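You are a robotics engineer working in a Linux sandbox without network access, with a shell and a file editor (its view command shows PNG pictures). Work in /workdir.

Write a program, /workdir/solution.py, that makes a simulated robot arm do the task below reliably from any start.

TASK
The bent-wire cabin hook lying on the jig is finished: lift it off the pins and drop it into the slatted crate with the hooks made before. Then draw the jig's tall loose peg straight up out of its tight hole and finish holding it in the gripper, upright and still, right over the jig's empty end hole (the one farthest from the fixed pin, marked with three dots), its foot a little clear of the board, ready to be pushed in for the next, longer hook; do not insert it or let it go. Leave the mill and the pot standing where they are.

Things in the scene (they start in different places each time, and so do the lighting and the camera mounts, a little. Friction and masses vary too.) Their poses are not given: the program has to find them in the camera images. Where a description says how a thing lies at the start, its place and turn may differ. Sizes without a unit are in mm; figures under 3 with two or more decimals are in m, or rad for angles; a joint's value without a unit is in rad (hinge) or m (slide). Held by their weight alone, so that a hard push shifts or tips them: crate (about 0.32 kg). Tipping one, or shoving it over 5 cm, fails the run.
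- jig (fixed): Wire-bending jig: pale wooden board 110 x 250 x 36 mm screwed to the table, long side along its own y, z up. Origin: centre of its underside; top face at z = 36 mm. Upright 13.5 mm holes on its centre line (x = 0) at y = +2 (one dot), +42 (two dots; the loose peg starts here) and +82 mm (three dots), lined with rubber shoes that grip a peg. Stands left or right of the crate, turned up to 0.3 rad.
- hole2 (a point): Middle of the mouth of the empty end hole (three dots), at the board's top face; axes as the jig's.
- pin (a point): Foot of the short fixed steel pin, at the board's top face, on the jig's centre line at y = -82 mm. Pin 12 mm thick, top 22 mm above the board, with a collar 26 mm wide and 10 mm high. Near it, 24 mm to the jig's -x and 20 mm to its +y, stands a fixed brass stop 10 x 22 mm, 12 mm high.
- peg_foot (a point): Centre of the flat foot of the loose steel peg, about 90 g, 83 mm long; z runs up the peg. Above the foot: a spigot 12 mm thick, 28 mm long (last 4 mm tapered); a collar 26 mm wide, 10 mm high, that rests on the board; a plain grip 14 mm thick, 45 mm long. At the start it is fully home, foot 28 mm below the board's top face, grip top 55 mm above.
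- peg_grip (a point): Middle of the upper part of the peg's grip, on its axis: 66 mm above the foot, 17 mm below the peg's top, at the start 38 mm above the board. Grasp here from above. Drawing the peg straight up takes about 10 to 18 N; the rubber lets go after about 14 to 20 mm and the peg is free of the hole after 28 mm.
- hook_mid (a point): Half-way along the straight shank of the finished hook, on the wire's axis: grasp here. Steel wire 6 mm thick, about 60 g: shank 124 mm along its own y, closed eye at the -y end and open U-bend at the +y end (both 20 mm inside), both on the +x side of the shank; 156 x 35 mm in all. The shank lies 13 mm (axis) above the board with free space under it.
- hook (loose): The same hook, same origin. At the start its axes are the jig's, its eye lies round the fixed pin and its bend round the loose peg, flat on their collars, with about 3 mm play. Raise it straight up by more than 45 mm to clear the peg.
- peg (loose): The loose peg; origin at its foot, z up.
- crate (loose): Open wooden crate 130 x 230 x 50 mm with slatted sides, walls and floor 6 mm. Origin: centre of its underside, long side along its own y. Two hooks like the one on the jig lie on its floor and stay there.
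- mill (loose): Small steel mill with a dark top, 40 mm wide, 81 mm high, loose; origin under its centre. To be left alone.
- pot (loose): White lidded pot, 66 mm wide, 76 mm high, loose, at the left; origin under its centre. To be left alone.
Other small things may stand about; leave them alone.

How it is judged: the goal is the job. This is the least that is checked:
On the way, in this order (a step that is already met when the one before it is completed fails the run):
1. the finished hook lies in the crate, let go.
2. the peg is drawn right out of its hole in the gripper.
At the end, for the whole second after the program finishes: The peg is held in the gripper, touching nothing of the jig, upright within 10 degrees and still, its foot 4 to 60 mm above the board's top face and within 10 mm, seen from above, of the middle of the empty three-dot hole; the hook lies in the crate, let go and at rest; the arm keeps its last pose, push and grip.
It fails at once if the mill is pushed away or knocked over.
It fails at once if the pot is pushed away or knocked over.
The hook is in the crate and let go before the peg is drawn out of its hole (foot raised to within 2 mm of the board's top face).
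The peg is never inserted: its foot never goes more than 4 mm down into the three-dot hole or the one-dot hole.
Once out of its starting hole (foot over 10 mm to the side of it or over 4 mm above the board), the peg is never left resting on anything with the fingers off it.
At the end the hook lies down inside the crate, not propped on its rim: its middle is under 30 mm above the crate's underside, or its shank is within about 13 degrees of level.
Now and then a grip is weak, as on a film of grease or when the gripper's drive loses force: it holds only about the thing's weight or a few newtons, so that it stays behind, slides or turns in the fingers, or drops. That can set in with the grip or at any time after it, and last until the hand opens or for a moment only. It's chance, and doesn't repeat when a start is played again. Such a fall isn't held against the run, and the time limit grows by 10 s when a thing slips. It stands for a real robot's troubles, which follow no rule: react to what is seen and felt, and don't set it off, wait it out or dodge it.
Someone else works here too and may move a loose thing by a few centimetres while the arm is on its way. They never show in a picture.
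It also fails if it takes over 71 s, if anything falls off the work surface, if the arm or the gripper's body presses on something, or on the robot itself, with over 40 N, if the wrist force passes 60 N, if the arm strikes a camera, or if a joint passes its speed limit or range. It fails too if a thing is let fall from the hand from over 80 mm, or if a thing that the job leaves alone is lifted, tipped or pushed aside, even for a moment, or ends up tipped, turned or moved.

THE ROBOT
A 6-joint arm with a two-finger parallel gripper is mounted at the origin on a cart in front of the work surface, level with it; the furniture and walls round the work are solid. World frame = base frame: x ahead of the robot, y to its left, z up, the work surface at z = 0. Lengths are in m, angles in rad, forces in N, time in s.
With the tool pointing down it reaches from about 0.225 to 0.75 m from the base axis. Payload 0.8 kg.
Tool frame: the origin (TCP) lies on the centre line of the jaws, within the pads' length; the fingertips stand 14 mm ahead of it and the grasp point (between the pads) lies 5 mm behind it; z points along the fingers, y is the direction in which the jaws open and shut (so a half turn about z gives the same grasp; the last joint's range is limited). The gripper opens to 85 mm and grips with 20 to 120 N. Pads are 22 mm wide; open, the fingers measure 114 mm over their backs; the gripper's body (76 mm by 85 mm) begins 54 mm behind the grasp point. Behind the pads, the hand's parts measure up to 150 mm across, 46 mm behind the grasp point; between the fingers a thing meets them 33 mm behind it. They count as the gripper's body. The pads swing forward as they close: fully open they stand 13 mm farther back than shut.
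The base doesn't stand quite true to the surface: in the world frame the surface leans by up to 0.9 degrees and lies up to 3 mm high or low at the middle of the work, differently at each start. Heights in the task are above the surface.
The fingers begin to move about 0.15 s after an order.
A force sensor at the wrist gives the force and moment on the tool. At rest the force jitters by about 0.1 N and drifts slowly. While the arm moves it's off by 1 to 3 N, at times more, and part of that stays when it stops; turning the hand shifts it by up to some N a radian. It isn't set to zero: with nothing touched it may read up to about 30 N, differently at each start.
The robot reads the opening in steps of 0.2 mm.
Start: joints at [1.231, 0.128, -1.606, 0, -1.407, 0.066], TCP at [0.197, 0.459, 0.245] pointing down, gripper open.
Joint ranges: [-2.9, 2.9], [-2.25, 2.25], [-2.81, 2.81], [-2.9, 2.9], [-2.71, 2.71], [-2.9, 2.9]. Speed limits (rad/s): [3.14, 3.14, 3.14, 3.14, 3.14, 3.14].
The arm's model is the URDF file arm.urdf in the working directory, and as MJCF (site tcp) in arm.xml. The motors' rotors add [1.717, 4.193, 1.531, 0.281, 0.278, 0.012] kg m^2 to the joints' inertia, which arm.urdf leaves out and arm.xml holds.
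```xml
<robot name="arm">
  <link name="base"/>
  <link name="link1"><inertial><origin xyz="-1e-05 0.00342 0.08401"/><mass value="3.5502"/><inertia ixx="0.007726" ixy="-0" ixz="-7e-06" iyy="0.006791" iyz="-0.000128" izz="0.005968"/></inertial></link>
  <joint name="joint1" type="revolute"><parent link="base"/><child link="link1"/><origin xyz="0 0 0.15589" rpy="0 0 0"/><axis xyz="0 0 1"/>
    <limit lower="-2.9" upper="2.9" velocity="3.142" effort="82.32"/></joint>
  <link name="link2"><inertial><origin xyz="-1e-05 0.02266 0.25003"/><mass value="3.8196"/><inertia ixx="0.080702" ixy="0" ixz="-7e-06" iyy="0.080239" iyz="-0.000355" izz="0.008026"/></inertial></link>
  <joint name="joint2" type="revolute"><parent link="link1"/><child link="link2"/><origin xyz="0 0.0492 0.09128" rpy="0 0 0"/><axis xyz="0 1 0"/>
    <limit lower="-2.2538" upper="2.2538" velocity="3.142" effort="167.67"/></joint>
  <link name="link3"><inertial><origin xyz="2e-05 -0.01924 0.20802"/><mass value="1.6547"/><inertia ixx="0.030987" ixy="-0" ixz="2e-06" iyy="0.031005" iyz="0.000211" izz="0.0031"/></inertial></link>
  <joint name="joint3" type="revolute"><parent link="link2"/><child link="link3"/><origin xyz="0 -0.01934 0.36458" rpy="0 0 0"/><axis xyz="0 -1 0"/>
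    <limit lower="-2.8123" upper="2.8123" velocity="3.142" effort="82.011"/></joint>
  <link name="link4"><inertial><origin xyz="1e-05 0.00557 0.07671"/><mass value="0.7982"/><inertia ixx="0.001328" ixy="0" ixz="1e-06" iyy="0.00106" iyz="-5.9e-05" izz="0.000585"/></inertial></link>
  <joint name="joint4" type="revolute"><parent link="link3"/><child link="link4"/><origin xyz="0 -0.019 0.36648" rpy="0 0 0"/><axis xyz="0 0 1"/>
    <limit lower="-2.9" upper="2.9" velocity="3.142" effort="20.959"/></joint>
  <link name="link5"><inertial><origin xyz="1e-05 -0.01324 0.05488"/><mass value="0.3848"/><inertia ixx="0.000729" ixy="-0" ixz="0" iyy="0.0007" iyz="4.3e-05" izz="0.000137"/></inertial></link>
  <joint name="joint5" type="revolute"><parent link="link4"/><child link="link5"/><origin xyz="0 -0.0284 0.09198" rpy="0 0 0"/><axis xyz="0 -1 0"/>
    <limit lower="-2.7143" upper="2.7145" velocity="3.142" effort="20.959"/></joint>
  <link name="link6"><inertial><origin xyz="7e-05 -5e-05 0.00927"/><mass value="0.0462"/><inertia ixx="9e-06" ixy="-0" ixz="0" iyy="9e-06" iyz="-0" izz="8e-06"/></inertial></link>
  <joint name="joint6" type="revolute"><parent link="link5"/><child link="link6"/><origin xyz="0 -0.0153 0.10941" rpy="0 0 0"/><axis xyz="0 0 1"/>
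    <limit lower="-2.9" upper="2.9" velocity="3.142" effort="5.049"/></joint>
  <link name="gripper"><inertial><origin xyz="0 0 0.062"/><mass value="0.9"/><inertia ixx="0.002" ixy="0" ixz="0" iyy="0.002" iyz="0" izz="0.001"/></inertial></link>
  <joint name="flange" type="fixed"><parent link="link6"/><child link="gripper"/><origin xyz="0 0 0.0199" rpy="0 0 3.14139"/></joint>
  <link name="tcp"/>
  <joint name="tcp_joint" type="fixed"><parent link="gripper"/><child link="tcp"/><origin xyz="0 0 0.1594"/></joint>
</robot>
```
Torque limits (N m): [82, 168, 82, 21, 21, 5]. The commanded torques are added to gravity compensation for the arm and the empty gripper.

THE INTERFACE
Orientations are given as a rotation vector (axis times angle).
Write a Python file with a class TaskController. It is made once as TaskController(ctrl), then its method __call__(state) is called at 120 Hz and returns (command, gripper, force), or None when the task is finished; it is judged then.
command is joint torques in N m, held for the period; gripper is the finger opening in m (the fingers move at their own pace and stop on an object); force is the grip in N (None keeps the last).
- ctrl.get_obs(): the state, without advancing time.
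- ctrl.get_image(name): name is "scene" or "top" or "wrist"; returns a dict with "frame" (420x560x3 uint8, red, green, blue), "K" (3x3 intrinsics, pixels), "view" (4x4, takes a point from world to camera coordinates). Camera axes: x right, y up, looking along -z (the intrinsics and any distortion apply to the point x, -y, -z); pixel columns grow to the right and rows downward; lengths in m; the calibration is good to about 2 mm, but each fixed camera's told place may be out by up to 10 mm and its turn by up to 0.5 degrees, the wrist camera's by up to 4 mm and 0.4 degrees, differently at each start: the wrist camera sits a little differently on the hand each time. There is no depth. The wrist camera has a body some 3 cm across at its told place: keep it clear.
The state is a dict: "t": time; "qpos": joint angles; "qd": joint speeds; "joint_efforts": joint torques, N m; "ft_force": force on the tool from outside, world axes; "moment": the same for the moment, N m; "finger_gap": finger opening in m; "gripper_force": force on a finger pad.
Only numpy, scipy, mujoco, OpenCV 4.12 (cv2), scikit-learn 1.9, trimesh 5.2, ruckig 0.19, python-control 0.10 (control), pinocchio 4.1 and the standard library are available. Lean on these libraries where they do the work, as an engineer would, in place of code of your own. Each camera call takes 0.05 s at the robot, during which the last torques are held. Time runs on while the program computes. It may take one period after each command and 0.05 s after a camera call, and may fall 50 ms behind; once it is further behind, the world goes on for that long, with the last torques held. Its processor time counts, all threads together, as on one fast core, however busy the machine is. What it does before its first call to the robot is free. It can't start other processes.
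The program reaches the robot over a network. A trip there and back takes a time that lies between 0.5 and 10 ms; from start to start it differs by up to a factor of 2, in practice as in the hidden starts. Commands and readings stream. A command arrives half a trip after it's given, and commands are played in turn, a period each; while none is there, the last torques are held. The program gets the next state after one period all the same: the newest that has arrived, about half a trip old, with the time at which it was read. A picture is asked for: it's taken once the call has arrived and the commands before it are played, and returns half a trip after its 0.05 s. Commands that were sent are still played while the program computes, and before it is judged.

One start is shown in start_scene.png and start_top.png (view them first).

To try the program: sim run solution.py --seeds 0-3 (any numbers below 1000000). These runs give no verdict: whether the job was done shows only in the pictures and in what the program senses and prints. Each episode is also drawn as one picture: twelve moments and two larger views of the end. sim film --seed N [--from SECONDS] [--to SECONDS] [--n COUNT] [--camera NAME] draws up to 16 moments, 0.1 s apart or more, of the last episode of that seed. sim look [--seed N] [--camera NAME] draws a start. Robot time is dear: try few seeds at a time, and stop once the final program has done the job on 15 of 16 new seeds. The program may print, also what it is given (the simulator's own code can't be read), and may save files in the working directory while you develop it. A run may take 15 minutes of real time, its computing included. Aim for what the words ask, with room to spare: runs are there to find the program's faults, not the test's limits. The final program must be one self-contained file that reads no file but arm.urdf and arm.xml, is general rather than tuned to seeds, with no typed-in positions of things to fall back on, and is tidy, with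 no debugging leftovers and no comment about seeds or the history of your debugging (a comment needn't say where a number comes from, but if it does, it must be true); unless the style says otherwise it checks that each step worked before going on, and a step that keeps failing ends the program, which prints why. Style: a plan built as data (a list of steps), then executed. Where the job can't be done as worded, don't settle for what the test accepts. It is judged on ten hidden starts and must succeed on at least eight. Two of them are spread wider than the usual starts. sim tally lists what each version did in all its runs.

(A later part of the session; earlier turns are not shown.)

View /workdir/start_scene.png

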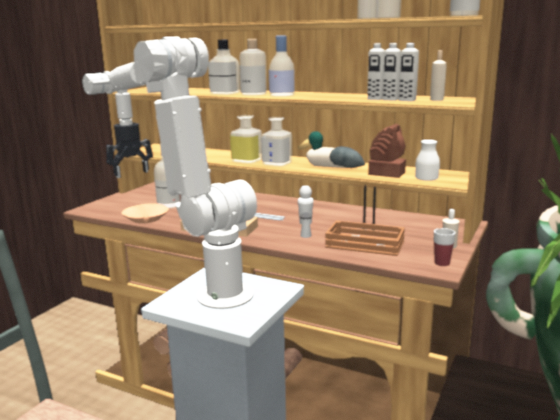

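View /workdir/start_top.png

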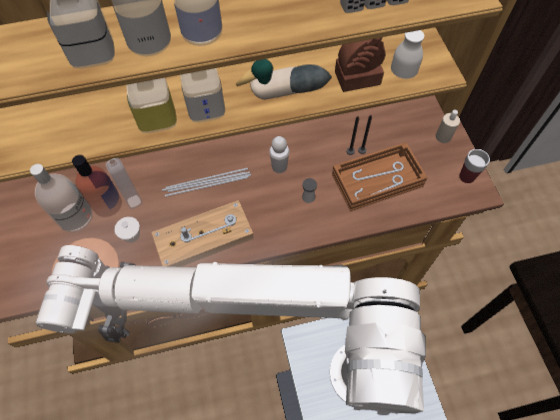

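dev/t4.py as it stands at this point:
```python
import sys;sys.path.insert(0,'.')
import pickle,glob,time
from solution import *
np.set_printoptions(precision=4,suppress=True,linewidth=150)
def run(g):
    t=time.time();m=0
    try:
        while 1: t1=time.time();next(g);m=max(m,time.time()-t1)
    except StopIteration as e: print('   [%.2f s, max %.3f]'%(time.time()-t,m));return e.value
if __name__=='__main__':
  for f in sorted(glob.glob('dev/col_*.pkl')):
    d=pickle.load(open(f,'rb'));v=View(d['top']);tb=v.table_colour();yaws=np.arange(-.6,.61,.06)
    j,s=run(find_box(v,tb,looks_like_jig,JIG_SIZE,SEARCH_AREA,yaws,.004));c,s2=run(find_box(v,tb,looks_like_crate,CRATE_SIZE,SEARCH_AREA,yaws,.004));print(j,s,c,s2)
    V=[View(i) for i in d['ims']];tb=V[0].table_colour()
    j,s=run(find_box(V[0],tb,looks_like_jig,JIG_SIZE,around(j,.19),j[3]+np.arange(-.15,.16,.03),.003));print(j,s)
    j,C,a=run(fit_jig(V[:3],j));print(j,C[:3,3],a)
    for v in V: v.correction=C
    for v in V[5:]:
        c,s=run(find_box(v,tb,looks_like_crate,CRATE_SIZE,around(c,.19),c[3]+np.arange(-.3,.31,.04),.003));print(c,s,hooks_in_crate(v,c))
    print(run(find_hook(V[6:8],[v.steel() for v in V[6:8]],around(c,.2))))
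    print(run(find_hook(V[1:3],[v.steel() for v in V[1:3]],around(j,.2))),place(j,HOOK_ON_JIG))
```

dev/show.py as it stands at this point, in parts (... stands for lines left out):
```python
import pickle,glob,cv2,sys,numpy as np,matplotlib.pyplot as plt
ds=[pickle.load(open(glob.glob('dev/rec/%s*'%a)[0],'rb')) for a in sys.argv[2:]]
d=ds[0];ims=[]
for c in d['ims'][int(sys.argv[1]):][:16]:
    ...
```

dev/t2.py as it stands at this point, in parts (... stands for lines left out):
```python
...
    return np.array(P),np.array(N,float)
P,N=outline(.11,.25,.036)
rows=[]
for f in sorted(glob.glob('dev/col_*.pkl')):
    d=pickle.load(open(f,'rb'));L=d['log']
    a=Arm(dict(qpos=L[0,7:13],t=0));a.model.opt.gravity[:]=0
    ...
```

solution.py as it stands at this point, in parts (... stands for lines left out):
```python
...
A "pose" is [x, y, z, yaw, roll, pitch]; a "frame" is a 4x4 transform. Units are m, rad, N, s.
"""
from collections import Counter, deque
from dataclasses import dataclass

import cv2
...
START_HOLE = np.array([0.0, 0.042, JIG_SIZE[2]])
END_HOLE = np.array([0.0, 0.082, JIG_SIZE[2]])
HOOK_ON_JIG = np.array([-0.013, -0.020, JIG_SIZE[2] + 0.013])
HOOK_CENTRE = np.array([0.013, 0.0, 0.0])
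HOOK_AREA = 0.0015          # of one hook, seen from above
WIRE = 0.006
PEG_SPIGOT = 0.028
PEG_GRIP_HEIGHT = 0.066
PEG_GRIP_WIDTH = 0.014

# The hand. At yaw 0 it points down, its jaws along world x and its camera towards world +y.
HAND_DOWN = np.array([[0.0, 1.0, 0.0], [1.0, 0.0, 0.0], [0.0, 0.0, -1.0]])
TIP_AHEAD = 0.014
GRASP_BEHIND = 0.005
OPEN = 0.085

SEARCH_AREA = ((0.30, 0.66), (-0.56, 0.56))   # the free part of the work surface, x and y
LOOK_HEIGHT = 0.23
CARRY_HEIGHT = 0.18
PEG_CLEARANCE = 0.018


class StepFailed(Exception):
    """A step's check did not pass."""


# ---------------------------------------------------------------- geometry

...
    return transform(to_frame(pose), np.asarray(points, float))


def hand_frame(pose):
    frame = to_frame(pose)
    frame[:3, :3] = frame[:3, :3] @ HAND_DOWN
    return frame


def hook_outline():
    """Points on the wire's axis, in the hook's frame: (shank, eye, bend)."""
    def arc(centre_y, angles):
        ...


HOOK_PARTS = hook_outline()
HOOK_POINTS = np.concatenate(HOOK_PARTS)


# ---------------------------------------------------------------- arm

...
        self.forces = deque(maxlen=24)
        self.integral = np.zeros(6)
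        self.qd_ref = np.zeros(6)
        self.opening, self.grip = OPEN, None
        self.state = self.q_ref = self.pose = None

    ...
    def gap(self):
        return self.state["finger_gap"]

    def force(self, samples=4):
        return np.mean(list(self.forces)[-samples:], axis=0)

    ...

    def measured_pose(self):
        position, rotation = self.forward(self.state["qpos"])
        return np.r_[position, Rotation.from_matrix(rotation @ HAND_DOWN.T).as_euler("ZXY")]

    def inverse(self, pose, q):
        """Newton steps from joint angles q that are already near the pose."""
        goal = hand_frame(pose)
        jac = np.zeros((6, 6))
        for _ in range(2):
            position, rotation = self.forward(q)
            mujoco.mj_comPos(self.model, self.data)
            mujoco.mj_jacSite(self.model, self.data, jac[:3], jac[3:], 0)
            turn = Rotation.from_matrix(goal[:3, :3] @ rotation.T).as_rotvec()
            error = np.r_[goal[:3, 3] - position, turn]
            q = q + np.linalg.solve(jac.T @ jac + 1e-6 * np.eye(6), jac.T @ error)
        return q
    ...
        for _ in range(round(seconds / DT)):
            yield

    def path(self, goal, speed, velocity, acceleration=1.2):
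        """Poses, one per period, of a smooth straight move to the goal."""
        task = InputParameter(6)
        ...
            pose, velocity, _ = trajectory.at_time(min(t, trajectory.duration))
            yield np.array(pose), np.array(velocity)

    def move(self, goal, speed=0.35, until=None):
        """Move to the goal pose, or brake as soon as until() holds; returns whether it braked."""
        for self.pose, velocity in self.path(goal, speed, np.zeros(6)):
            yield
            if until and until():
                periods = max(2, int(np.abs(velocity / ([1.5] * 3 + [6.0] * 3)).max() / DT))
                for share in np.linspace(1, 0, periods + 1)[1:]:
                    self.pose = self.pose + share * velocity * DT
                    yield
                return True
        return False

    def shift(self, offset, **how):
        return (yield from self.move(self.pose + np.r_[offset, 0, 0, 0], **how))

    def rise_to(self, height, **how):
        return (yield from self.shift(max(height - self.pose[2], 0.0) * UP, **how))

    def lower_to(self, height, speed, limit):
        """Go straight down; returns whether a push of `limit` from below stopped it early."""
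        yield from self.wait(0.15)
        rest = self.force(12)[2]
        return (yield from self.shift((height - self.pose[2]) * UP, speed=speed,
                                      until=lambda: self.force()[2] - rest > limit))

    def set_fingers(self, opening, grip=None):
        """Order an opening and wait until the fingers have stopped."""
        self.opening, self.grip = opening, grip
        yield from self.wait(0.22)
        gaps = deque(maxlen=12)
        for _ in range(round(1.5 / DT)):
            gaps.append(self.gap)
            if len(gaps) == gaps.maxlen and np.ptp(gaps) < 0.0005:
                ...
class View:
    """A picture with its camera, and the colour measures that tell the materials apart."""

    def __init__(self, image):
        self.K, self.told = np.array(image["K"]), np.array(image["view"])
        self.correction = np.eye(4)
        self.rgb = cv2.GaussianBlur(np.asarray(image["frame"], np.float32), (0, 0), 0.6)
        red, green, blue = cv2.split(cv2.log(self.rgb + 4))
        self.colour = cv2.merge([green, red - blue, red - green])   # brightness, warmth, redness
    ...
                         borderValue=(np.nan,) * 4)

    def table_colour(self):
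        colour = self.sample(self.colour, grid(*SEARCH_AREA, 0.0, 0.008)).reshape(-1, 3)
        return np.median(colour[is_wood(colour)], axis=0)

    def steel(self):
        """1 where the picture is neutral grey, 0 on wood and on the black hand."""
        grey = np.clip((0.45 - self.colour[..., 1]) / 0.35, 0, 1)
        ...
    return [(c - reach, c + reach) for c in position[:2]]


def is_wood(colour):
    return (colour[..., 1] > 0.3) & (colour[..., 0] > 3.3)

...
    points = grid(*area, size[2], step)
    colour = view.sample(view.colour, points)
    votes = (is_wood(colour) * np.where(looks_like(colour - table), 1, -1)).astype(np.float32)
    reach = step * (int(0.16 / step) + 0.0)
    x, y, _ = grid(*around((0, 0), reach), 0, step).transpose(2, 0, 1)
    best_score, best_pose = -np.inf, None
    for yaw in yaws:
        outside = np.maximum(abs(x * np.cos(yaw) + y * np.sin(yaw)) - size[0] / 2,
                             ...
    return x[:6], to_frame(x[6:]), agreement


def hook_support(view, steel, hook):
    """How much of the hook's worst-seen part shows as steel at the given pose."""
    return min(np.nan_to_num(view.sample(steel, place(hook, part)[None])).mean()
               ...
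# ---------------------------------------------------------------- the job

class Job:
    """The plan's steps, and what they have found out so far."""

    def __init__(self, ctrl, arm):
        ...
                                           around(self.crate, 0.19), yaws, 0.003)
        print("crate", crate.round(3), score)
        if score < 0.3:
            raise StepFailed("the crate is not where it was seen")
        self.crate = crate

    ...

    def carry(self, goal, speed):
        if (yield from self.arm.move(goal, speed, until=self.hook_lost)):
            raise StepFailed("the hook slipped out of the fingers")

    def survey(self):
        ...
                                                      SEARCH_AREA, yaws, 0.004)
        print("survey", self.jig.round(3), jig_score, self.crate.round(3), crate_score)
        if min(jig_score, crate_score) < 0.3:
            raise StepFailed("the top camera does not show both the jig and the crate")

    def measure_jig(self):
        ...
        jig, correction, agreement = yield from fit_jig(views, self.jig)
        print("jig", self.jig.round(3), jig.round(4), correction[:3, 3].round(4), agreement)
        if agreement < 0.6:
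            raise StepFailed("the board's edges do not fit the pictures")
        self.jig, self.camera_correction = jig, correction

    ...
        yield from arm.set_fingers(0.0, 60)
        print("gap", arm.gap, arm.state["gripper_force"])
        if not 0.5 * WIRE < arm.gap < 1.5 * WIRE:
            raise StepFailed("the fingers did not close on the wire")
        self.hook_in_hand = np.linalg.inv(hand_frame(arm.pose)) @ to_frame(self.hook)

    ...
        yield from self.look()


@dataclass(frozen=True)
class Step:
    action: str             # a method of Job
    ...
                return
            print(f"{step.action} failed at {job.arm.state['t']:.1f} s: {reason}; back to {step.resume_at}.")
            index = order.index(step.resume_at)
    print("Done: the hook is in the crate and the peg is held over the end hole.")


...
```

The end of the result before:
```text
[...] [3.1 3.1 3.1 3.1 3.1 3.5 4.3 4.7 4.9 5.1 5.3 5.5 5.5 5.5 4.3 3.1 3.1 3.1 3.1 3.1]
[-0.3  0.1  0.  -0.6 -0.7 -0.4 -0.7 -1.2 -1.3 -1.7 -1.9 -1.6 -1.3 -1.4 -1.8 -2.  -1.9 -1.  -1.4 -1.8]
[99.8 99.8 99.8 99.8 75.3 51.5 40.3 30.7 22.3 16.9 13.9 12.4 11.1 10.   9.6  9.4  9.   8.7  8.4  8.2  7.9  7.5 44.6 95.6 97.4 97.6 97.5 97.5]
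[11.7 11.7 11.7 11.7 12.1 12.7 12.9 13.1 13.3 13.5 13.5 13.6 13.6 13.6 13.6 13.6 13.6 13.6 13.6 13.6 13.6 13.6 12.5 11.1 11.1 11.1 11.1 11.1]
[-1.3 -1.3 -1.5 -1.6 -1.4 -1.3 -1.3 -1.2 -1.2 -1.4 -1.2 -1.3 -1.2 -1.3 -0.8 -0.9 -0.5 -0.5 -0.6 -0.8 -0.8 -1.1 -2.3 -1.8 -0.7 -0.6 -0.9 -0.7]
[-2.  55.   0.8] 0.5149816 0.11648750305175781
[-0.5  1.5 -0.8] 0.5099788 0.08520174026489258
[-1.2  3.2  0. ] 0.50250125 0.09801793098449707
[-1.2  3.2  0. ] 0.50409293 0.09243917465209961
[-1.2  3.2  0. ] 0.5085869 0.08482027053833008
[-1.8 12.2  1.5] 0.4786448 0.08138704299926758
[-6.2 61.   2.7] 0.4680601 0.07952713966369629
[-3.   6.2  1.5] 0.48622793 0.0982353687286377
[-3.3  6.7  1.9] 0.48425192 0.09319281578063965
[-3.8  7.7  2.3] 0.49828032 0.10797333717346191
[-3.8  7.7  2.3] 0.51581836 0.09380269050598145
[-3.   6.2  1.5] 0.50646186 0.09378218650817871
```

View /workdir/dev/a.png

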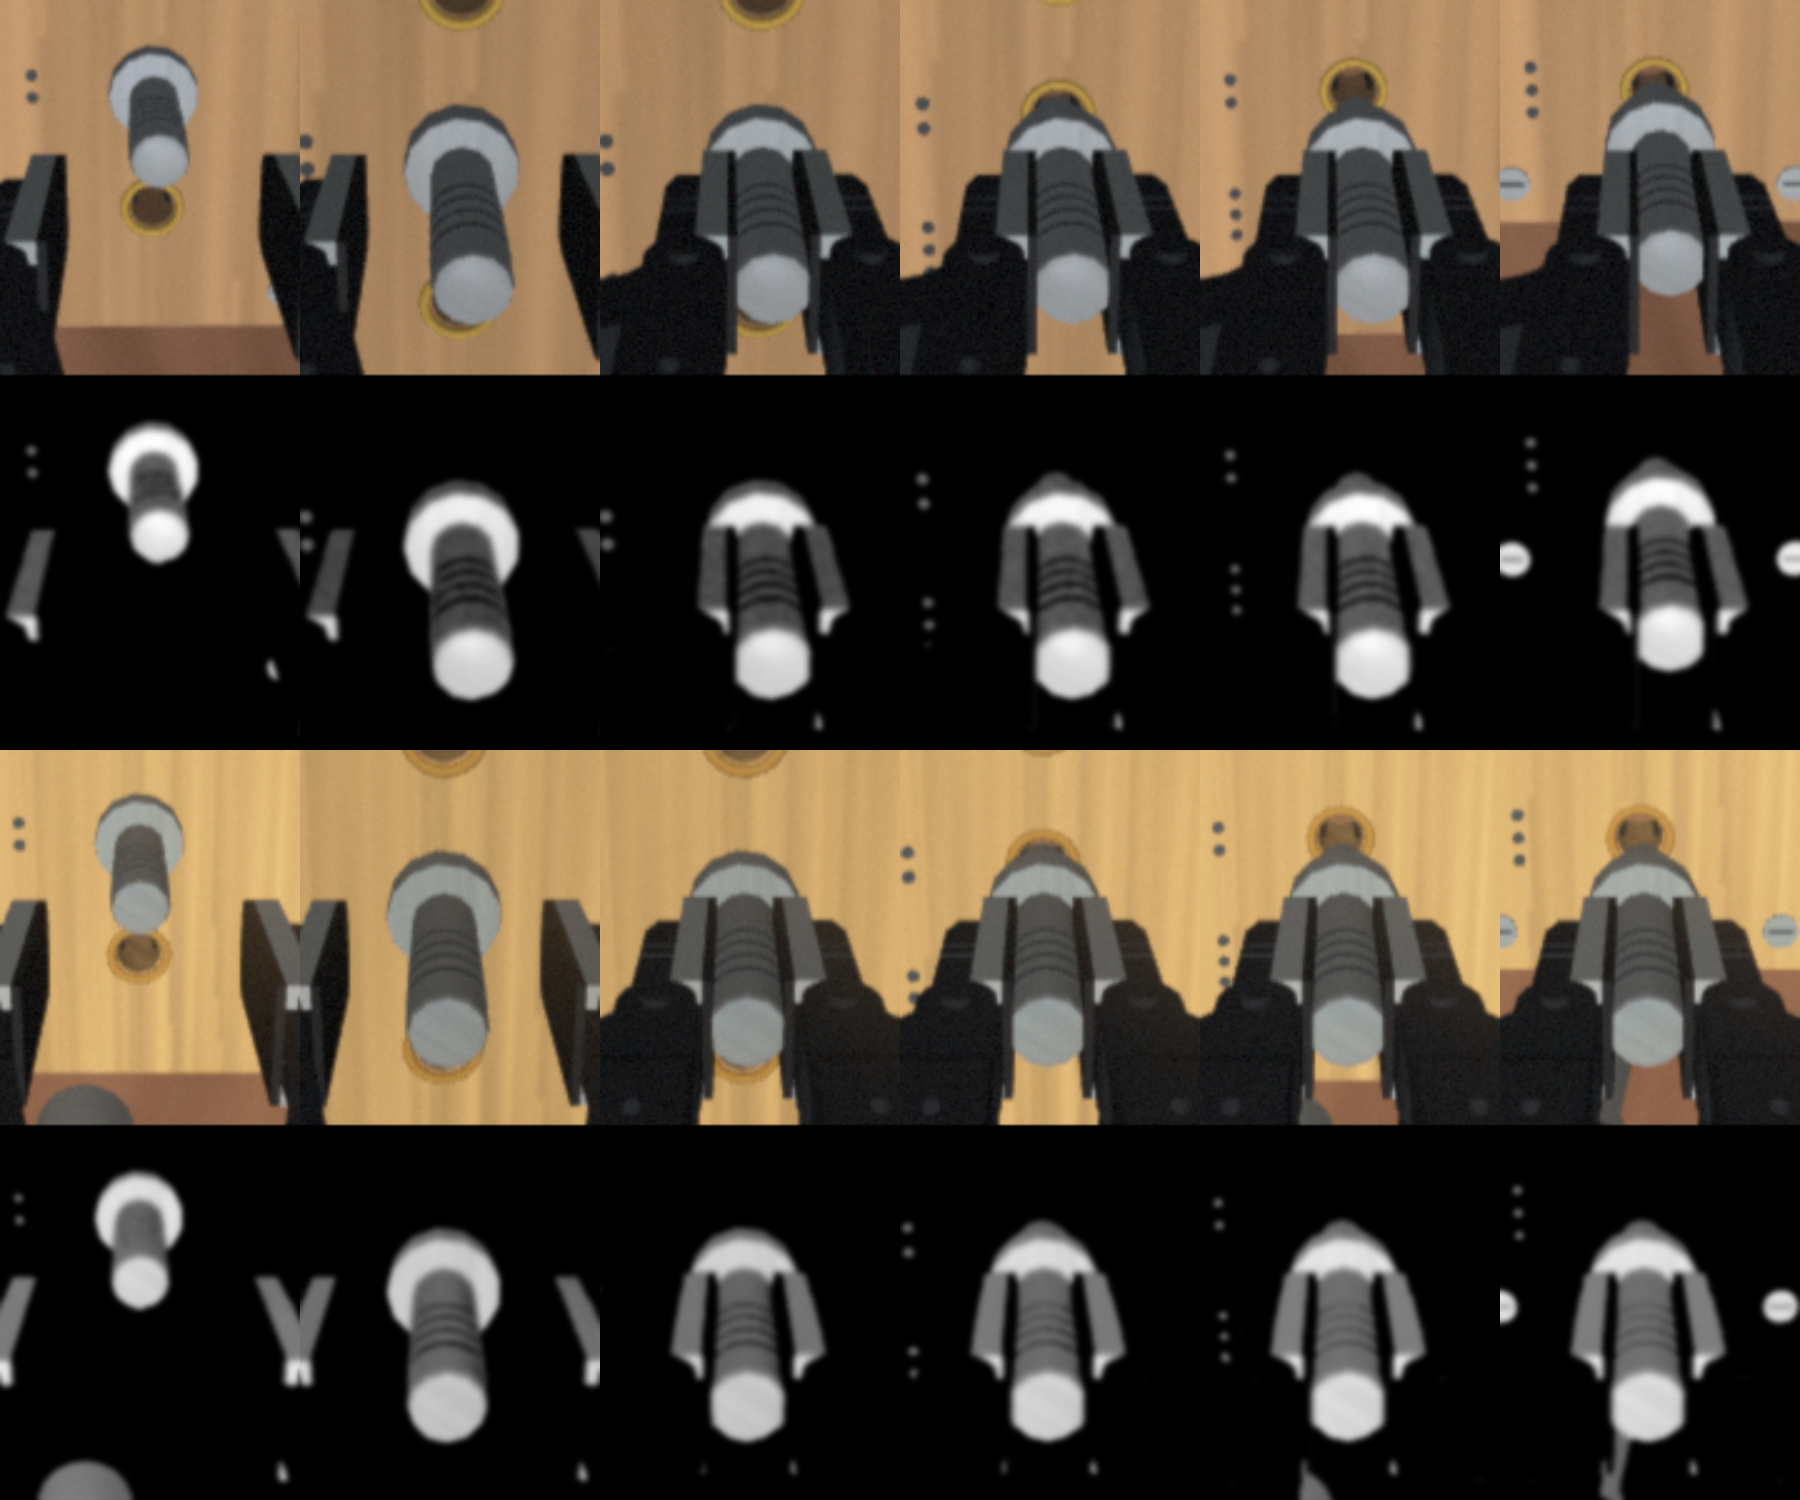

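```bash
cd /workdir; cat > dev/edit.py <<'E'
s=open('solution.py').read()
def rep(a,b):
    global s
    assert s.count(a)==1,(a,s.count(a)); s=s.replace(a,b)
def between(a,b,new):
    global s
    i=s.index(a); j=s.index(b,i); s=s[:i]+new+s[j:]
between('HOOK_CENTRE =','class StepFailed','''HOOK_CENTRE = np.array([0.013, 0.0, 0.0])
HOOK_AREA = 0.0013          # of one hook, as the wrist camera sees it from above
WIRE = 0.006
CRATE_WALL = 0.006
PEG_SPIGOT = 0.028
PEG_GRIP_WIDTH = 0.014

# The hand. In its level pose it points down, the jaws along x and the camera on the +y side.
HAND_DOWN = np.array([[0.0, 1.0, 0.0], [1.0, 0.0, 0.0], [0.0, 0.0, -1.0]])
TIP_AHEAD = 0.014
OPEN = 0.085

WORK_AREA = ((0.30, 0.64), (-0.56, 0.56))     # x and y of the surface in front of the shelves
LOOK_HEIGHT = 0.23
CARRY_HEIGHT = 0.18
HOOK_OPENING, HOOK_GRIP = 0.022, 60.0
PEG_OPENING, PEG_GRIP = 0.030, 100.0
WIRE_ABOVE_TIPS = 0.009     # where the pads take the hook
TCP_ABOVE_FOOT = 0.057      # where they take the peg
PEG_CLEARANCE = 0.020       # of the foot above the board at the end


''')
s=s.replace('SEARCH_AREA','WORK_AREA')
between('def hand_frame','def hook_outline','''def relative_to(pose, points):
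    return transform(np.linalg.inv(to_frame(pose)), points)


def shifted(pose, offset):
    return np.r_[pose[:3] + offset, pose[3:]]


def grid(x_range, y_range, z, step):
    x, y = np.meshgrid(np.arange(*x_range, step), np.arange(*y_range, step), indexing="ij")
    return np.stack([x, y, np.full_like(x, z)], axis=-1)


def around(position, reach):
    return [(c - reach, c + reach) for c in position[:2]]


def beyond(points, size):
    """How far points lie outside a centred box's footprint; negative inside."""
    return np.max(abs(points[..., :2]) - np.array(size[:2]) / 2, axis=-1)


def hand_outline():
    """Points that fill the nearly shut hand and its camera, with a margin, about the TCP."""
    slices = [(0.028, 0.014, 0.0), (0.028, 0.014, 0.012), (0.04, 0.018, 0.026), (0.056, 0.022, 0.04),
              (0.074, 0.022, 0.052), (0.046, 0.042, 0.058), (0.074, 0.042, 0.085), (0.046, 0.088, 0.11)]
    return np.array([(x, y, z) for half_x, half_y, z in slices
                     for x in np.linspace(-half_x, half_x, 9) for y in np.linspace(-half_y, half_y, 5)])


''')
rep('HOOK_POINTS = np.concatenate(HOOK_PARTS)\n','HOOK_POINTS = np.concatenate(HOOK_PARTS)\nHAND_POINTS = hand_outline()\n')
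rep('        goal = hand_frame(pose)\n','        goal = to_frame(pose)[:3, :3] @ HAND_DOWN\n')
rep('Rotation.from_matrix(goal[:3, :3] @ rotation.T)','Rotation.from_matrix(goal @ rotation.T)')
rep('np.r_[goal[:3, 3] - position, turn]','np.r_[pose[:3] - position, turn]')
rep('''    def force(self, samples''','''    def grip_is_weak(self):
        return self.state["gripper_force"] < 0.5 * self.grip

    def force(self, samples''')
rep('''        return np.r_[position, Rotation.from_matrix(rotation @ HAND_DOWN.T).as_euler("ZXY")]
''','''        return np.r_[position, Rotation.from_matrix(rotation @ HAND_DOWN.T).as_euler("ZXY")]

    def nearest_yaw(self, yaw, position):
        """Of the half turns from yaw, which all grasp alike, the nearest in the last joint's range."""
        centre = np.arctan2(position[1], position[0]) - np.pi / 2
        yaws = yaw + np.pi * np.arange(-4, 4)
        return min(yaws[abs(yaws - centre) < 2.7], key=lambda y: abs(y - self.pose[3]))
''')
between('    def path(self','    def set_fingers','''    def move(self, goal, speed=0.35, until=None):
        """Move straight to the goal pose, or brake once until() holds; returns whether it braked."""
        task = InputParameter(6)
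        task.current_position, task.target_position = list(self.pose), list(goal)
        task.max_velocity = [speed] * 3 + [1.7] * 3
        task.max_acceleration = [1.2] * 3 + [5.0] * 3
        task.max_jerk = [12.0] * 3 + [40.0] * 3
        task.synchronization = Synchronization.Phase
        trajectory = Trajectory(6)
        Ruckig(6).calculate(task, trajectory)
        for t in np.arange(DT, trajectory.duration + DT, DT):
            self.pose, velocity, _ = map(np.array, trajectory.at_time(min(t, trajectory.duration)))
            yield
            if until and until():
                periods = max(2, int(np.abs(velocity / ([1.5] * 3 + [6.0] * 3)).max() / DT))
                for share in np.linspace(1, 0, periods + 1)[1:]:
                    self.pose = self.pose + share * velocity * DT
                    yield
                return True
        return False

    def rise_to(self, height, speed=0.35, until=None):
        return (yield from self.move(shifted(self.pose, max(height - self.pose[2], 0) * UP), speed, until))

    def feel_to(self, goal, speed, limit):
        """Move to the goal pose unless the wrist force changes by `limit`; returns whether it did."""
        yield from self.wait(0.15)
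        rest = self.force(12)
        return (yield from self.move(goal, speed, lambda: np.linalg.norm(self.force() - rest) > limit))

''')
rep('''        self.opening, self.grip = opening, grip
''','''        self.opening, self.grip = opening, grip or self.grip
''')
rep('self.opening, self.grip = OPEN, None','self.opening, self.grip = OPEN, HOOK_GRIP')
rep('''        self.K, self.told = np.array(image["K"]), np.array(image["view"])
        self.correction = np.eye(4)
''','''        self.K, self.told = np.array(image["K"]), np.array(image["view"])
        self.correction = np.eye(4) if correction is None else correction
''')
rep('def __init__(self, image):','def __init__(self, image, correction=None):')
between('    def steel(self)','def is_wood','''    @cached_property
    def steel(self):
        """1 where the picture is neutral grey, 0 on wood and on the black hand."""
        grey = np.clip((0.45 - self.colour[..., 1]) / 0.35, 0, 1)
        return grey * np.clip((self.rgb[..., 2] - 45) / 25, 0, 1)

    @cached_property
    def bulky(self):
        """1 on whatever is not wood and is thicker than wire."""
        disc = cv2.getStructuringElement(cv2.MORPH_ELLIPSE, (13, 13))
        return cv2.morphologyEx((~is_wood(self.colour)).astype(np.float32), cv2.MORPH_OPEN, disc)


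''')
rep('from dataclasses import dataclass\n','from dataclasses import dataclass\nfrom functools import cached_property\n')
rep('''    reach = step * (int(0.16 / step) + 0.0)
    x, y, _ = grid(*around((0, 0), reach), 0, step).transpose(2, 0, 1)
''','''    radius = round(0.16 / step)
    x, y = step * np.mgrid[-radius:radius + 1, -radius:radius + 1]
''')
between('def hook_support','@dataclass(frozen',open('dev/part.py').read())
between('@dataclass(frozen','class TaskController',open('dev/part2.py').read())
open('solution.py','w').write(s)
E
cat > dev/part.py <<'E'
def hook_support(views, hook):
    """The share of the hook's worst-seen part that shows as steel at the given pose."""
    return min(np.nan_to_num(view.sample(view.steel, place(hook, part)[None])).mean()
               for view in views for part in HOOK_PARTS)


def lies_in_crate(crate, points):
    return np.all(beyond(relative_to(crate, points), CRATE_SIZE) < -CRATE_WALL, axis=-1)


def hook_guesses(view, area, crate):
    """A few distinct level poses, not within the crate, at which a hook matches the picture."""
    step, radius = 0.0025, 35
    layers = []
    for height in (0.005, 0.045):
        points = grid(*area, height, step)
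        flat = np.nan_to_num(view.sample(view.steel, points))
        ridges = cv2.GaussianBlur(flat, (0, 0), 1.1) - cv2.GaussianBlur(flat, (0, 0), 3.5)
        layers.append((points, ridges))
    guesses = []
    for yaw in np.arange(0, 2 * np.pi, np.pi / 30):
        for pitch in (0, np.pi):
            outline = place([0, 0, 0, yaw, 0, pitch], HOOK_POINTS)
            kernel = np.zeros((2 * radius + 1,) * 2, np.float32)
            kernel[tuple(np.round(outline[:, :2].T / step).astype(int) + radius)] = 1
            for points, ridges in layers:
                scores = cv2.filter2D(ridges, -1, kernel, borderType=cv2.BORDER_CONSTANT)
                for _ in range(3):
                    cell = np.unravel_index(scores.argmax(), scores.shape)
                    if not lies_in_crate(crate, points[cell] + outline):
                        guesses.append((scores[cell], np.r_[points[cell], yaw, 0, pitch]))
                        break
                    cv2.circle(scores, (int(cell[1]), int(cell[0])), 10, 0, -1)
            yield
    kept = []
    for _, pose in sorted(guesses, key=lambda guess: -guess[0]):
        outline = place(pose, HOOK_POINTS)[:, :2]
        if all(np.linalg.norm(outline - other, axis=1).mean() > 0.012 for _, other in kept):
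            kept.append((pose, outline))
        if len(kept) == 8:
            break
    return [pose for pose, _ in kept]


def fit_hook(views, guess):
    """Refine a guess from the first view to the pose in space that matches the steel in all."""
    blurred = {sigma: [cv2.GaussianBlur(view.steel, (0, 0), sigma) for view in views] for sigma in (4, 1.5)}

    def gaps(pose, sigma):
        points = place(pose, HOOK_POINTS)
        seen = [map_coordinates(picture, view.project(points).T[::-1], order=1)
                for view, picture in zip(views, blurred[sigma])]
        on_wire = min(1.0, 2.2 / sigma)
        return np.r_[np.maximum(1 - np.concatenate(seen) / on_wire, 0), 0.3 * np.sin(pose[4:])]

    eye = np.linalg.inv(views[0].correction @ views[0].told)[:3, 3]
    ray = (guess[:3] - eye) / (guess[2] - eye[2])
    starts = [shifted(guess, ray * (z - guess[2])) + [0, 0, 0, 0, roll, 0]
              for z in np.arange(0.0, 0.07, 0.007) for roll in (-0.4, -0.2, 0.0, 0.2, 0.4)]
    pose = min(starts, key=lambda start: np.sum(gaps(start, 4) ** 2))
    for sigma in blurred:
        yield
        pose = least_squares(gaps, pose, args=(sigma,), x_scale=[0.002] * 3 + [0.03, 0.05, 0.15],
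                             max_nfev=15).x
    return pose


def steel_in_crate(view, crate):
    """The steel seen on the crate's floor, and that seen over its rim, in hooks' worth."""
    step = 0.001
    cells = grid(*around((0, 0), CRATE_SIZE[1] / 2), 0.0, step)
    margin = beyond(cells, CRATE_SIZE)
    floor = np.nan_to_num(view.sample(view.steel * view.rgb[..., 2], place(crate, cells + 0.012 * UP)))
    floor = floor[margin < -CRATE_WALL]
    rim = view.sample(view.steel, place(crate, cells + CRATE_SIZE[2] * UP))[abs(margin + 0.005) < 0.002]
    on_floor = np.sum(floor > 0.6 * np.percentile(floor, 97))
    return np.array([on_floor, np.sum(rim > 0.8)]) * step**2 / HOOK_AREA


def fit_peg(view, hand):
    """How the peg sits under the hand: (slide down the fingers, tilt about the jaws' axis, score).

    It matches the rims of the peg's two bright faces, its top and its collar's.
    """
    shine = cv2.GaussianBlur(view.steel * view.rgb[..., 2], (0, 0), 1)
    shine /= np.percentile(shine, 99.9) + 1
    rims = ((0.007, 0.083, np.linspace(0, 2 * np.pi, 20, endpoint=False)),
            (0.013, 0.038, np.linspace(-1, 1, 14)))

    def contrast(slide, tilt, radius, height, angles):
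        def ring(r):
            x, y, z = r * np.sin(angles), r * np.cos(angles), height - TCP_ABOVE_FOOT - slide
            points = np.broadcast_arrays(x, y * np.cos(tilt) - z * np.sin(tilt),
                                         y * np.sin(tilt) + z * np.cos(tilt))
            return np.nan_to_num(view.sample(shine, place(hand, np.stack(points, axis=-1)))).mean(axis=1)
        return ring(radius - 0.0008) - ring(radius + 0.0008)

    best = np.array([0.04, 0.0])
    for reach, step in (((0.052, 0.45), (0.002, 0.025)), ((0.003, 0.04), (0.0005, 0.005))):
        axes = [np.arange(c - r, c + r, s) for c, r, s in zip(best, reach, step)]
        slides, tilts = (a.reshape(-1, 1) for a in np.meshgrid(*axes))
        scores = np.mean([contrast(slides, tilts, *rim) for rim in rims], axis=0)
        best = np.r_[slides[scores.argmax()], tilts[scores.argmax()]]
    return best[0], best[1], scores.max()


# ---------------------------------------------------------------- the job

class Job:
    """The plan's steps, and what they have found out so far."""

    def __init__(self, ctrl, arm):
        self.ctrl, self.arm = ctrl, arm
        self.camera_correction = np.eye(4)
        self.table = None                   # the table's colour in the wrist camera
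        self.jig = self.crate = None        # poses
        self.jig_views = []
        self.hook_grasp = None              # the hand's pose for taking the hook
        self.hook_in_hand = None            # frame
        self.search_spots = deque()         # where to look for a lost hook, likeliest first
        self.peg_foot = None                # in the jig's frame
        self.peg_slide = self.peg_tilt = 0.0

    # ------------------------------------------------------------ looking

    def look(self, camera="wrist"):
        yield from self.arm.wait(0.12)
        view = View(self.ctrl.get_image(camera), self.camera_correction if camera == "wrist" else None)
        yield
        return view

    def look_from(self, spot, yaw, back=0.035, height=LOOK_HEIGHT):
        """A picture from above a spot, with the hand set back so that the camera faces it."""
        position = np.r_[spot[:2] + back * np.array([np.sin(yaw), -np.cos(yaw)]), height]
        centre = np.arctan2(position[1], position[0]) - np.pi / 2
        yield from self.arm.rise_to(CARRY_HEIGHT)
        yield from self.arm.move(level_pose(position, np.clip(yaw, centre - 2.7, centre + 2.7)))
        return (yield from self.look())

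    def locate_crate(self, view):
        """Update the crate's pose, since it may have been moved; returns whether the view shows it."""
        crate, score = yield from find_box(view, self.table, looks_like_crate, CRATE_SIZE,
                                           around(self.crate, 0.2),
                                           self.crate[3] + np.arange(-0.32, 0.33, 0.04), 0.003)
        print("crate", crate.round(3), score)  # DEV
        if score > 0.35:
            self.crate = crate
        return score > 0.35

    def survey(self):
        view = yield from self.look("top")
        table, yaws = view.table_colour(), np.arange(-0.6, 0.61, 0.06)
        self.jig, jig_score = yield from find_box(view, table, looks_like_jig, JIG_SIZE,
                                                  WORK_AREA, yaws, 0.004)
        self.crate, crate_score = yield from find_box(view, table, looks_like_crate, CRATE_SIZE,
                                                      WORK_AREA, yaws, 0.004)
        print("survey", self.jig.round(3), jig_score, self.crate.round(3), crate_score)  # DEV
        if min(jig_score, crate_score) < 0.25:
            yield from self.arm.move(shifted(self.arm.pose, [-0.07, 0, 0]))
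            raise StepFailed("the top camera does not show both the jig and the crate")

    def measure_jig(self):
        """Three wrist views, turned against each other so that the camera's own error shows."""
        views = [(yield from self.look_from(self.jig, self.jig[3]))]
        self.table = views[0].table_colour()
        jig, _ = yield from find_box(views[0], self.table, looks_like_jig, JIG_SIZE, around(self.jig, 0.19),
                                     self.jig[3] + np.arange(-0.15, 0.16, 0.03), 0.003)
        views.append((yield from self.look_from(jig, jig[3] - np.pi / 2, height=0.20)))
        views.append((yield from self.look_from(jig, jig[3] - np.pi, back=0.02, height=0.19)))
        jig, correction, agreement = yield from fit_jig(views, jig)
        print("jig", jig.round(4), correction[:3, 3].round(4), agreement)  # DEV
        if agreement < 0.6:
            raise StepFailed("the board's edges do not fit the pictures")
        for view in views:
            view.correction = correction
        self.jig, self.camera_correction, self.jig_views = jig, correction, views
        self.search_spots = deque([self.jig, (self.jig + self.crate) / 2, self.crate])

    # ------------------------------------------------------------ the hook

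    def seated_hook(self):
        return np.r_[place(self.jig, HOOK_ON_JIG), self.jig[3:]]

    def obstruction(self, hand, views):
        """How many of the hand's points would be in the jig, the crate or something seen standing."""
        points = place(hand, HAND_POINTS)
        in_jig, in_crate = relative_to(self.jig, points), relative_to(self.crate, points)
        blocked = np.all([view.sample(view.bulky, points[None])[0] > 0.5 for view in views], axis=0)
        blocked |= (beyond(in_jig, JIG_SIZE) < 0) & (in_jig[:, 2] < JIG_SIZE[2])
        blocked |= (abs(beyond(in_crate, CRATE_SIZE) + 0.003) < 0.006) & (in_crate[:, 2] < CRATE_SIZE[2])
        blocked |= points[:, 0] > WORK_AREA[0][1]
        return blocked.sum()

    def aim_at_hook(self, hook, views=None):
        """Choose the grasp: the shank's middle or, given views of a fallen hook, the freest place."""
        shank = to_frame(hook)[:3, 1]
        yaw = self.arm.nearest_yaw(np.arctan2(-shank[0], shank[1]), hook)
        grasp = level_pose(hook[:3] + (TIP_AHEAD - WIRE_ABOVE_TIPS) * UP, yaw)
        if views:
            options = [shifted(grasp, along * shank) for along in (0, -0.012, 0.012, -0.024, 0.024, -0.034, 0.033)]
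            counts = [self.obstruction(option, views) for option in options]
            print("obstruction", counts)  # DEV
            if min(counts) > 12:
                raise StepFailed("there is no room for the hand where the hook lies")
            grasp = options[np.argmin(counts)]
        self.hook_grasp = grasp
        self.hook_in_hand = np.linalg.inv(to_frame(grasp)) @ to_frame(hook)

    def confirm_hook(self):
        yield
        print("support", hook_support(self.jig_views, self.seated_hook()))  # DEV
        if hook_support(self.jig_views, self.seated_hook()) < 0.5:
            raise StepFailed("the hook is not seen round the pins")
        self.aim_at_hook(self.seated_hook())

    def search_hook(self):
        """Find, in stereo, a hook that lies anywhere but in the crate."""
        spot = self.search_spots[0]
        self.search_spots.rotate(-1)
        yield from self.arm.set_fingers(HOOK_OPENING)
        yield from self.arm.rise_to(CARRY_HEIGHT)
        self.arm.opening = OPEN
        views = []
        for side in (-0.07, 0.07):
            views.append((yield from self.look_from(spot[:2] + [0, side], -np.pi / 2, back=0.055)))
        if abs(self.crate[1] - spot[1]) < 0.2:
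            yield from self.locate_crate(views[int(self.crate[1] > spot[1])])
        hook, support = None, 0.5
        for guess in (yield from hook_guesses(views[0], (WORK_AREA[0], around(spot, 0.26)[1]), self.crate)):
            fitted = yield from fit_hook(views, guess)
            points = place(fitted, HOOK_POINTS)
            print("  guess", guess.round(3), fitted.round(3), hook_support(views, fitted))  # DEV
            if hook_support(views, fitted) > support and not lies_in_crate(self.crate, points):
                hook, support = fitted, hook_support(views, fitted)
            if support > 0.9:
                break
        if hook is None:
            raise StepFailed("no hook is seen outside the crate")
        if abs(place(hook, HOOK_POINTS) - place(self.seated_hook(), HOOK_POINTS)).max() < 0.005:
            self.aim_at_hook(self.seated_hook())
        else:
            self.aim_at_hook(hook, views)

    def grasp_hook(self):
        arm, grasp = self.arm, self.hook_grasp
        self.search_spots = deque([grasp, (self.jig + self.crate) / 2, self.crate])
        arm.opening = HOOK_OPENING
        yield from arm.move(np.r_[grasp[:2], CARRY_HEIGHT, grasp[3:]])
        yield from arm.move(np.r_[grasp[:2], max(0.115, grasp[2] + 0.02), grasp[3:]])
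        if (yield from arm.feel_to(shifted(grasp, 0.016 * UP), 0.1, 7.0)):
            raise StepFailed("the hand met something on its way down to the hook")
        if (yield from arm.feel_to(grasp, 0.025, 4.0)):
            print("touched", arm.measured_pose()[2] - grasp[2])  # DEV
            yield from arm.move(np.r_[grasp[:2], arm.measured_pose()[2] + 0.001, grasp[3:]])
            self.hook_in_hand[2, 3] -= arm.pose[2] - grasp[2]
        yield from arm.set_fingers(0.0, HOOK_GRIP)
        print("gap", arm.gap, arm.state["gripper_force"])  # DEV
        if self.hook_is_lost() or arm.gap > 2.2 * WIRE:
            raise StepFailed("the fingers did not close on the wire")
        if arm.grip_is_weak():
            raise StepFailed("the grip on the hook is weak")

    def hook_is_lost(self):
        return self.arm.gap < 0.2 * WIRE

    def carry_hook(self, goal, speed=0.35):
        if (yield from self.arm.move(goal, speed, self.hook_is_lost)):
            self.search_spots[0] = self.arm.pose
            raise StepFailed("the hook slipped out of the fingers")

    def lift_hook(self):
        """Straight up off the pins. A hook that snags or is held weakly is put back."""
        arm = self.arm
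        start, rest = arm.pose, arm.force(12)

        def snagged():
            return rest[2] - arm.force()[2] > 12

        clear = shifted(start, 0.06 * to_frame(self.jig)[:3, 2])
        stopped = yield from arm.move(clear, 0.08, lambda: self.hook_is_lost() or snagged())
        if self.hook_is_lost():
            raise StepFailed("the hook slipped out of the fingers")
        if stopped or arm.grip_is_weak():
            yield from arm.feel_to(start, 0.08, 4.0)
            raise StepFailed("the hook snagged" if stopped else "the grip on the hook went weak")

    def over_crate(self, height):
        """The hand's pose that holds the hook lengthwise over the middle of the crate."""
        turned = level_pose([0, 0, 0], self.arm.nearest_yaw(self.crate[3], self.crate))
        offset = place(turned, transform(self.hook_in_hand, HOOK_CENTRE))
        return shifted(turned, np.r_[self.crate[:2] - offset[:2], height])

    def bring_hook(self):
        yield from self.carry_hook(shifted(self.arm.pose, (CARRY_HEIGHT - self.arm.pose[2]) * UP))
        for height in (CARRY_HEIGHT, 0.13):
            yield from self.carry_hook(self.over_crate(height))
            if not (yield from self.locate_crate((yield from self.look()))):
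                print("The crate is not seen from here; keeping its last pose.")
        yield from self.carry_hook(self.over_crate(0.11))

    def release_hook(self):
        """Lower the hook to just above the hooks in the crate and let go."""
        hangs = max(TIP_AHEAD, -transform(self.hook_in_hand, HOOK_POINTS)[:, 2].min())
        self.search_spots = deque([self.crate, (self.jig + self.crate) / 2, self.jig])
        yield from self.arm.feel_to(self.over_crate(CRATE_WALL + 2 * WIRE + hangs), 0.08, 5.0)
        yield from self.arm.set_fingers(HOOK_OPENING + 0.006)
        yield from self.arm.rise_to(CARRY_HEIGHT, 0.25)

    def check_crate(self):
        self.arm.opening = OPEN
        yaw = self.arm.nearest_yaw(self.crate[3], self.crate)
        view = yield from self.look_from(self.crate, yaw, back=0.02, height=0.19)
        if not (yield from self.locate_crate(view)):
            raise StepFailed("the crate is not where it was seen")
        on_floor, on_rim = steel_in_crate(view, self.crate)
        print("hooks", on_floor, on_rim)  # DEV
        if on_floor < 2.3 or on_rim > 0.008:
            raise StepFailed("the crate does not hold three hooks lying clear of its rim")

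    # ------------------------------------------------------------ the peg

    def hand_for_peg(self, foot, slide=0.0, tilt=0.0):
        """The hand's pose for an upright peg with its foot at a point of the jig's frame."""
        yaw = self.arm.nearest_yaw(self.jig[3], self.jig)
        lean = np.cos(yaw - self.jig[3]) * self.jig[4:]
        return np.r_[place(self.jig, foot + (TCP_ABOVE_FOOT + slide) * UP), yaw, lean - [tilt, 0]]

    def see_peg(self):
        """Measure the peg under the hand; returns how far it has slid since the last time."""
        view = yield from self.look()
        hand = self.arm.measured_pose()
        slide, tilt, score = fit_peg(view, hand)
        if score < 0.25:
            print("peg score", score)  # DEV
            raise StepFailed("the peg is not seen under the hand")
        slid, self.peg_slide, self.peg_tilt = slide - self.peg_slide, slide, tilt
        foot = (TCP_ABOVE_FOOT + slide) * np.array([0, np.sin(tilt), -np.cos(tilt)])
        self.peg_foot = relative_to(self.jig, place(hand, foot))
        print("peg %.1f slide %.1f tilt %.1f score %.2f" % (self.arm.state["t"], slide * 1e3, tilt * 57.3, score), (1e3 * (self.peg_foot - START_HOLE)).round(1), round(self.arm.state["gripper_force"]))  # DEV
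        return slid

    def see_held_peg(self):
        slid = yield from self.see_peg()
        if not 0.6 * PEG_GRIP_WIDTH < self.arm.gap < 1.3 * PEG_GRIP_WIDTH:
            raise StepFailed("the fingers are not on the peg's grip")
        return slid

    def find_peg(self):
        """The peg starts in its hole; one that has slipped may stand in the end hole."""
        arm = self.arm
        yield from arm.set_fingers(PEG_OPENING)
        for hole in (START_HOLE, END_HOLE):
            above = self.hand_for_peg(hole + 0.045 * UP)
            yield from arm.rise_to(above[2])
            yield from arm.move(np.r_[above[:2], arm.pose[2], above[3:]])
            yield from arm.move(above)
            with suppress(StepFailed):
                yield from self.see_peg()
                if np.linalg.norm((self.peg_foot - hole)[:2]) < 0.006 and self.peg_foot[2] < hole[2] + 0.003:
                    self.peg_foot = np.r_[hole[:2], max(self.peg_foot[2], hole[2] - PEG_SPIGOT)]
                    return
        raise StepFailed("the peg is not standing in the jig")

    def grasp_peg(self):
        if (yield from self.arm.feel_to(self.hand_for_peg(self.peg_foot), 0.08, 7.0)):
            raise StepFailed("the hand met something on its way down to the peg")
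        yield from self.arm.set_fingers(0.0, PEG_GRIP)
        yield from self.see_held_peg()

    def regrip_peg(self):
        """Stand the peg up where it has come down, or else in its own hole, and take a fresh grip."""
        arm = self.arm
        yield from self.see_held_peg()
        foot = self.peg_foot
        if foot[2] > START_HOLE[2] + 0.003:
            foot = np.r_[START_HOLE[:2], foot[2]]
            yield from arm.feel_to(self.hand_for_peg(foot, self.peg_slide, self.peg_tilt), 0.1, 6.0)
        if np.linalg.norm((foot - START_HOLE)[:2]) < 0.005:
            foot = np.r_[START_HOLE[:2], min(foot[2], START_HOLE[2] - 0.012)]
        grasp = self.hand_for_peg(foot)
        stuck = yield from arm.feel_to(grasp, 0.06, 6.0)
        arm.opening = 0.022
        yield from arm.wait(0.25 if stuck else 0.12)
        if stuck:
            yield from arm.feel_to(grasp, 0.08, 10.0)
        yield from arm.set_fingers(0.0, PEG_GRIP)
        yield from arm.wait(0.1)
        yield from self.see_held_peg()

    def loosen_peg(self):
        """Pull the peg free of the rubber, and check the grip while its foot is still in the hole."""
        arm = self.arm
        rise = START_HOLE[2] - 0.006 - self.peg_foot[2]
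        if rise > 0 and not arm.grip_is_weak():
            yield from arm.move(shifted(arm.pose, rise * to_frame(self.jig)[:3, 2]), 0.03, arm.grip_is_weak)
            if (yield from self.see_held_peg()) > 0.004:
                raise StepFailed("the peg slid in the fingers")
        if arm.grip_is_weak():
            raise StepFailed("the grip on the peg is weak")

    def bring_peg(self, foot, speed):
        """Move until the peg is seen upright and steady with its foot at a point of the jig's frame."""
        arm, was_sliding = self.arm, False
        for _ in range(6):
            rise = foot[2] - self.peg_foot[2]
            if rise > 0.004:
                goal = shifted(arm.pose, rise * to_frame(self.jig)[:3, 2])
            else:
                goal = self.hand_for_peg(foot, self.peg_slide, self.peg_tilt)
            yield from arm.move(goal, speed, None if arm.grip_is_weak() else arm.grip_is_weak)
            sliding = abs((yield from self.see_held_peg())) > 0.0015
            if sliding and (was_sliding or arm.grip_is_weak()):
                raise StepFailed("the peg keeps sliding in the fingers")
            upright = abs(arm.pose[4] + self.peg_tilt) < 0.07
            if upright and not sliding and np.linalg.norm(self.peg_foot - foot) < 0.004:
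                return
            was_sliding = sliding
        raise StepFailed("the peg does not follow the hand")

    def draw_peg(self):
        yield from self.bring_peg(np.r_[self.peg_foot[:2], START_HOLE[2] + PEG_CLEARANCE], 0.06)

    def present_peg(self):
        yield from self.bring_peg(END_HOLE + PEG_CLEARANCE * UP, 0.1)
        if self.arm.grip_is_weak():
            print("The grip is weak, but the peg is holding still.")


# ---------------------------------------------------------------- the plan

E
cat > dev/part2.py <<'E'
@dataclass(frozen=True)
class Step:
    action: Callable        # a generator method of Job
    on_failure: Callable    # the step to go on from when this one fails
    tries: int = 4          # failures after which the program gives up
    recovery: bool = False  # run only when a failure leads here


PLAN = [
    Step(Job.survey, on_failure=Job.survey, tries=3),
    Step(Job.measure_jig, on_failure=Job.measure_jig, tries=3),
    Step(Job.confirm_hook, on_failure=Job.search_hook),
    Step(Job.search_hook, on_failure=Job.check_crate, recovery=True),
    Step(Job.grasp_hook, on_failure=Job.search_hook),
    Step(Job.lift_hook, on_failure=Job.search_hook),
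    Step(Job.bring_hook, on_failure=Job.search_hook),
    Step(Job.release_hook, on_failure=Job.search_hook),
    Step(Job.check_crate, on_failure=Job.search_hook),
    Step(Job.find_peg, on_failure=Job.find_peg, tries=2),
    Step(Job.grasp_peg, on_failure=Job.find_peg),
    Step(Job.regrip_peg, on_failure=Job.find_peg, recovery=True),
    Step(Job.loosen_peg, on_failure=Job.regrip_peg),
    Step(Job.draw_peg, on_failure=Job.regrip_peg),
    Step(Job.present_peg, on_failure=Job.regrip_peg),
]


def execute(plan, job):
    """Run the steps in order, taking each one's way out when it fails, until done or out of tries."""
    actions = [step.action for step in plan]
    failures = Counter()
    index, recovering = 0, False
    while index < len(plan):
        step = plan[index]
        try:
            if recovering or not step.recovery:
                yield from step.action(job)
            index, recovering = index + 1, False
        except StepFailed as reason:
            failures[step] += 1
            print(f"{job.arm.state['t']:.1f} s: {step.action.__name__} failed: {reason}.")
            if failures[step] >= step.tries:
                print(f"Giving up, as that step has failed {step.tries} times.")
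                return
            index, recovering = actions.index(step.on_failure), True
    print("Done: the hook is in the crate and the peg is held over the end hole.")


E
cp solution.py dev/v1.py; python dev/edit.py && sed -i 's/^from dataclasses import dataclass/from collections.abc import Callable\nfrom contextlib import suppress\nfrom dataclasses import dataclass/' solution.py
cat > dev/t6.py <<'E'
import sys;sys.path[:0]=['.','dev']
from t4 import *
arm=Arm()
for tag in('46267','13657'):
  d=pickle.load(open(glob.glob('dev/rec/%s*'%tag)[0],'rb'))
  print(steel_in_crate(View(d['ims'][7],d['corr']),d['crate']), hook_support([View(i,d['corr']) for i in d['ims'][1:4]],np.r_[place(d['jig'],HOOK_ON_JIG),d['jig'][3:]]))
  for im in d['ims'][-9:]:
    arm.state=dict(qpos=im['q']);t=time.time();print(np.array(fit_peg(View(im,d['corr']),arm.measured_pose()))*[1e3,57.3,1],time.time()-t)
for f in sorted(glob.glob('dev/col_*.pkl')):
    d=pickle.load(open(f,'rb'));V=[View(i) for i in d['ims']];tb=V[0].table_colour();c=level_pose([*d['c'][1:3],0],d['c'][3])
    for v in V[5:]:
        c,s=run(find_box(v,tb,looks_like_crate,CRATE_SIZE,around(c,.19),c[3]+np.arange(-.3,.31,.04),.003));print(steel_in_crate(v,c))
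g=run(hook_guesses(V[1],(WORK_AREA[0],around(d['j'][1:],.26)[1]),c));print(g[0],run(fit_hook(V[1:3],g[0])))
E
python dev/t6.py | grep -v '^   \[0.0'
```

```text
[2.6938 0.    ] 1.0
[74.5    21.774   0.1522] 0.06831789016723633
[-1.5     2.292   0.0819] 0.06173086166381836
[93.      2.5785  0.2676] 0.05489182472229004
[56.      0.      0.4507] 0.05698752403259277
[ 5.     -1.146   0.4851] 0.06324958801269531
[ 5.     -1.146   0.4712] 0.06250500679016113
[ 5.     -1.146   0.4591] 0.059686899185180664
[ 5.     -1.146   0.4519] 0.05411887168884277
[13.5     0.2865  0.4268] 0.05989432334899902
[2.5323 0.    ] 0.9993008
[ 21.     -20.3415   0.1867] 0.05744338035583496
[53.     25.785   0.1172] 0.05794858932495117
[93.      2.5785  0.2372] 0.057231903076171875
[56.5    -0.2865  0.4172] 0.054596662521362305
[ 5.     -0.8595  0.4585] 0.04930591583251953
[ 5.5    -0.2865  0.441 ] 0.053400516510009766
[ 5.     -1.146   0.4317] 0.0638730525970459
[ 5.     -1.146   0.4346] 0.06315398216247559
[ 5.     -0.8595  0.3895] 0.06335663795471191
[1.7392 0.    ]
[1.7685 0.    ]
[1.7377 0.    ]
[1.92 0.  ]
[1.9569 0.    ]
[1.9423 0.    ]
[1.8115 0.    ]
[1.8238 0.    ]
[1.8292 0.    ]
   [1.20 s, max 0.026]
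   [0.12 s, max 0.039]
[0.4475 0.228  0.045  6.0737 0.     0.    ] [ 0.4492  0.2292  0.0489  6.0214  0.1252 -0.0887]
```

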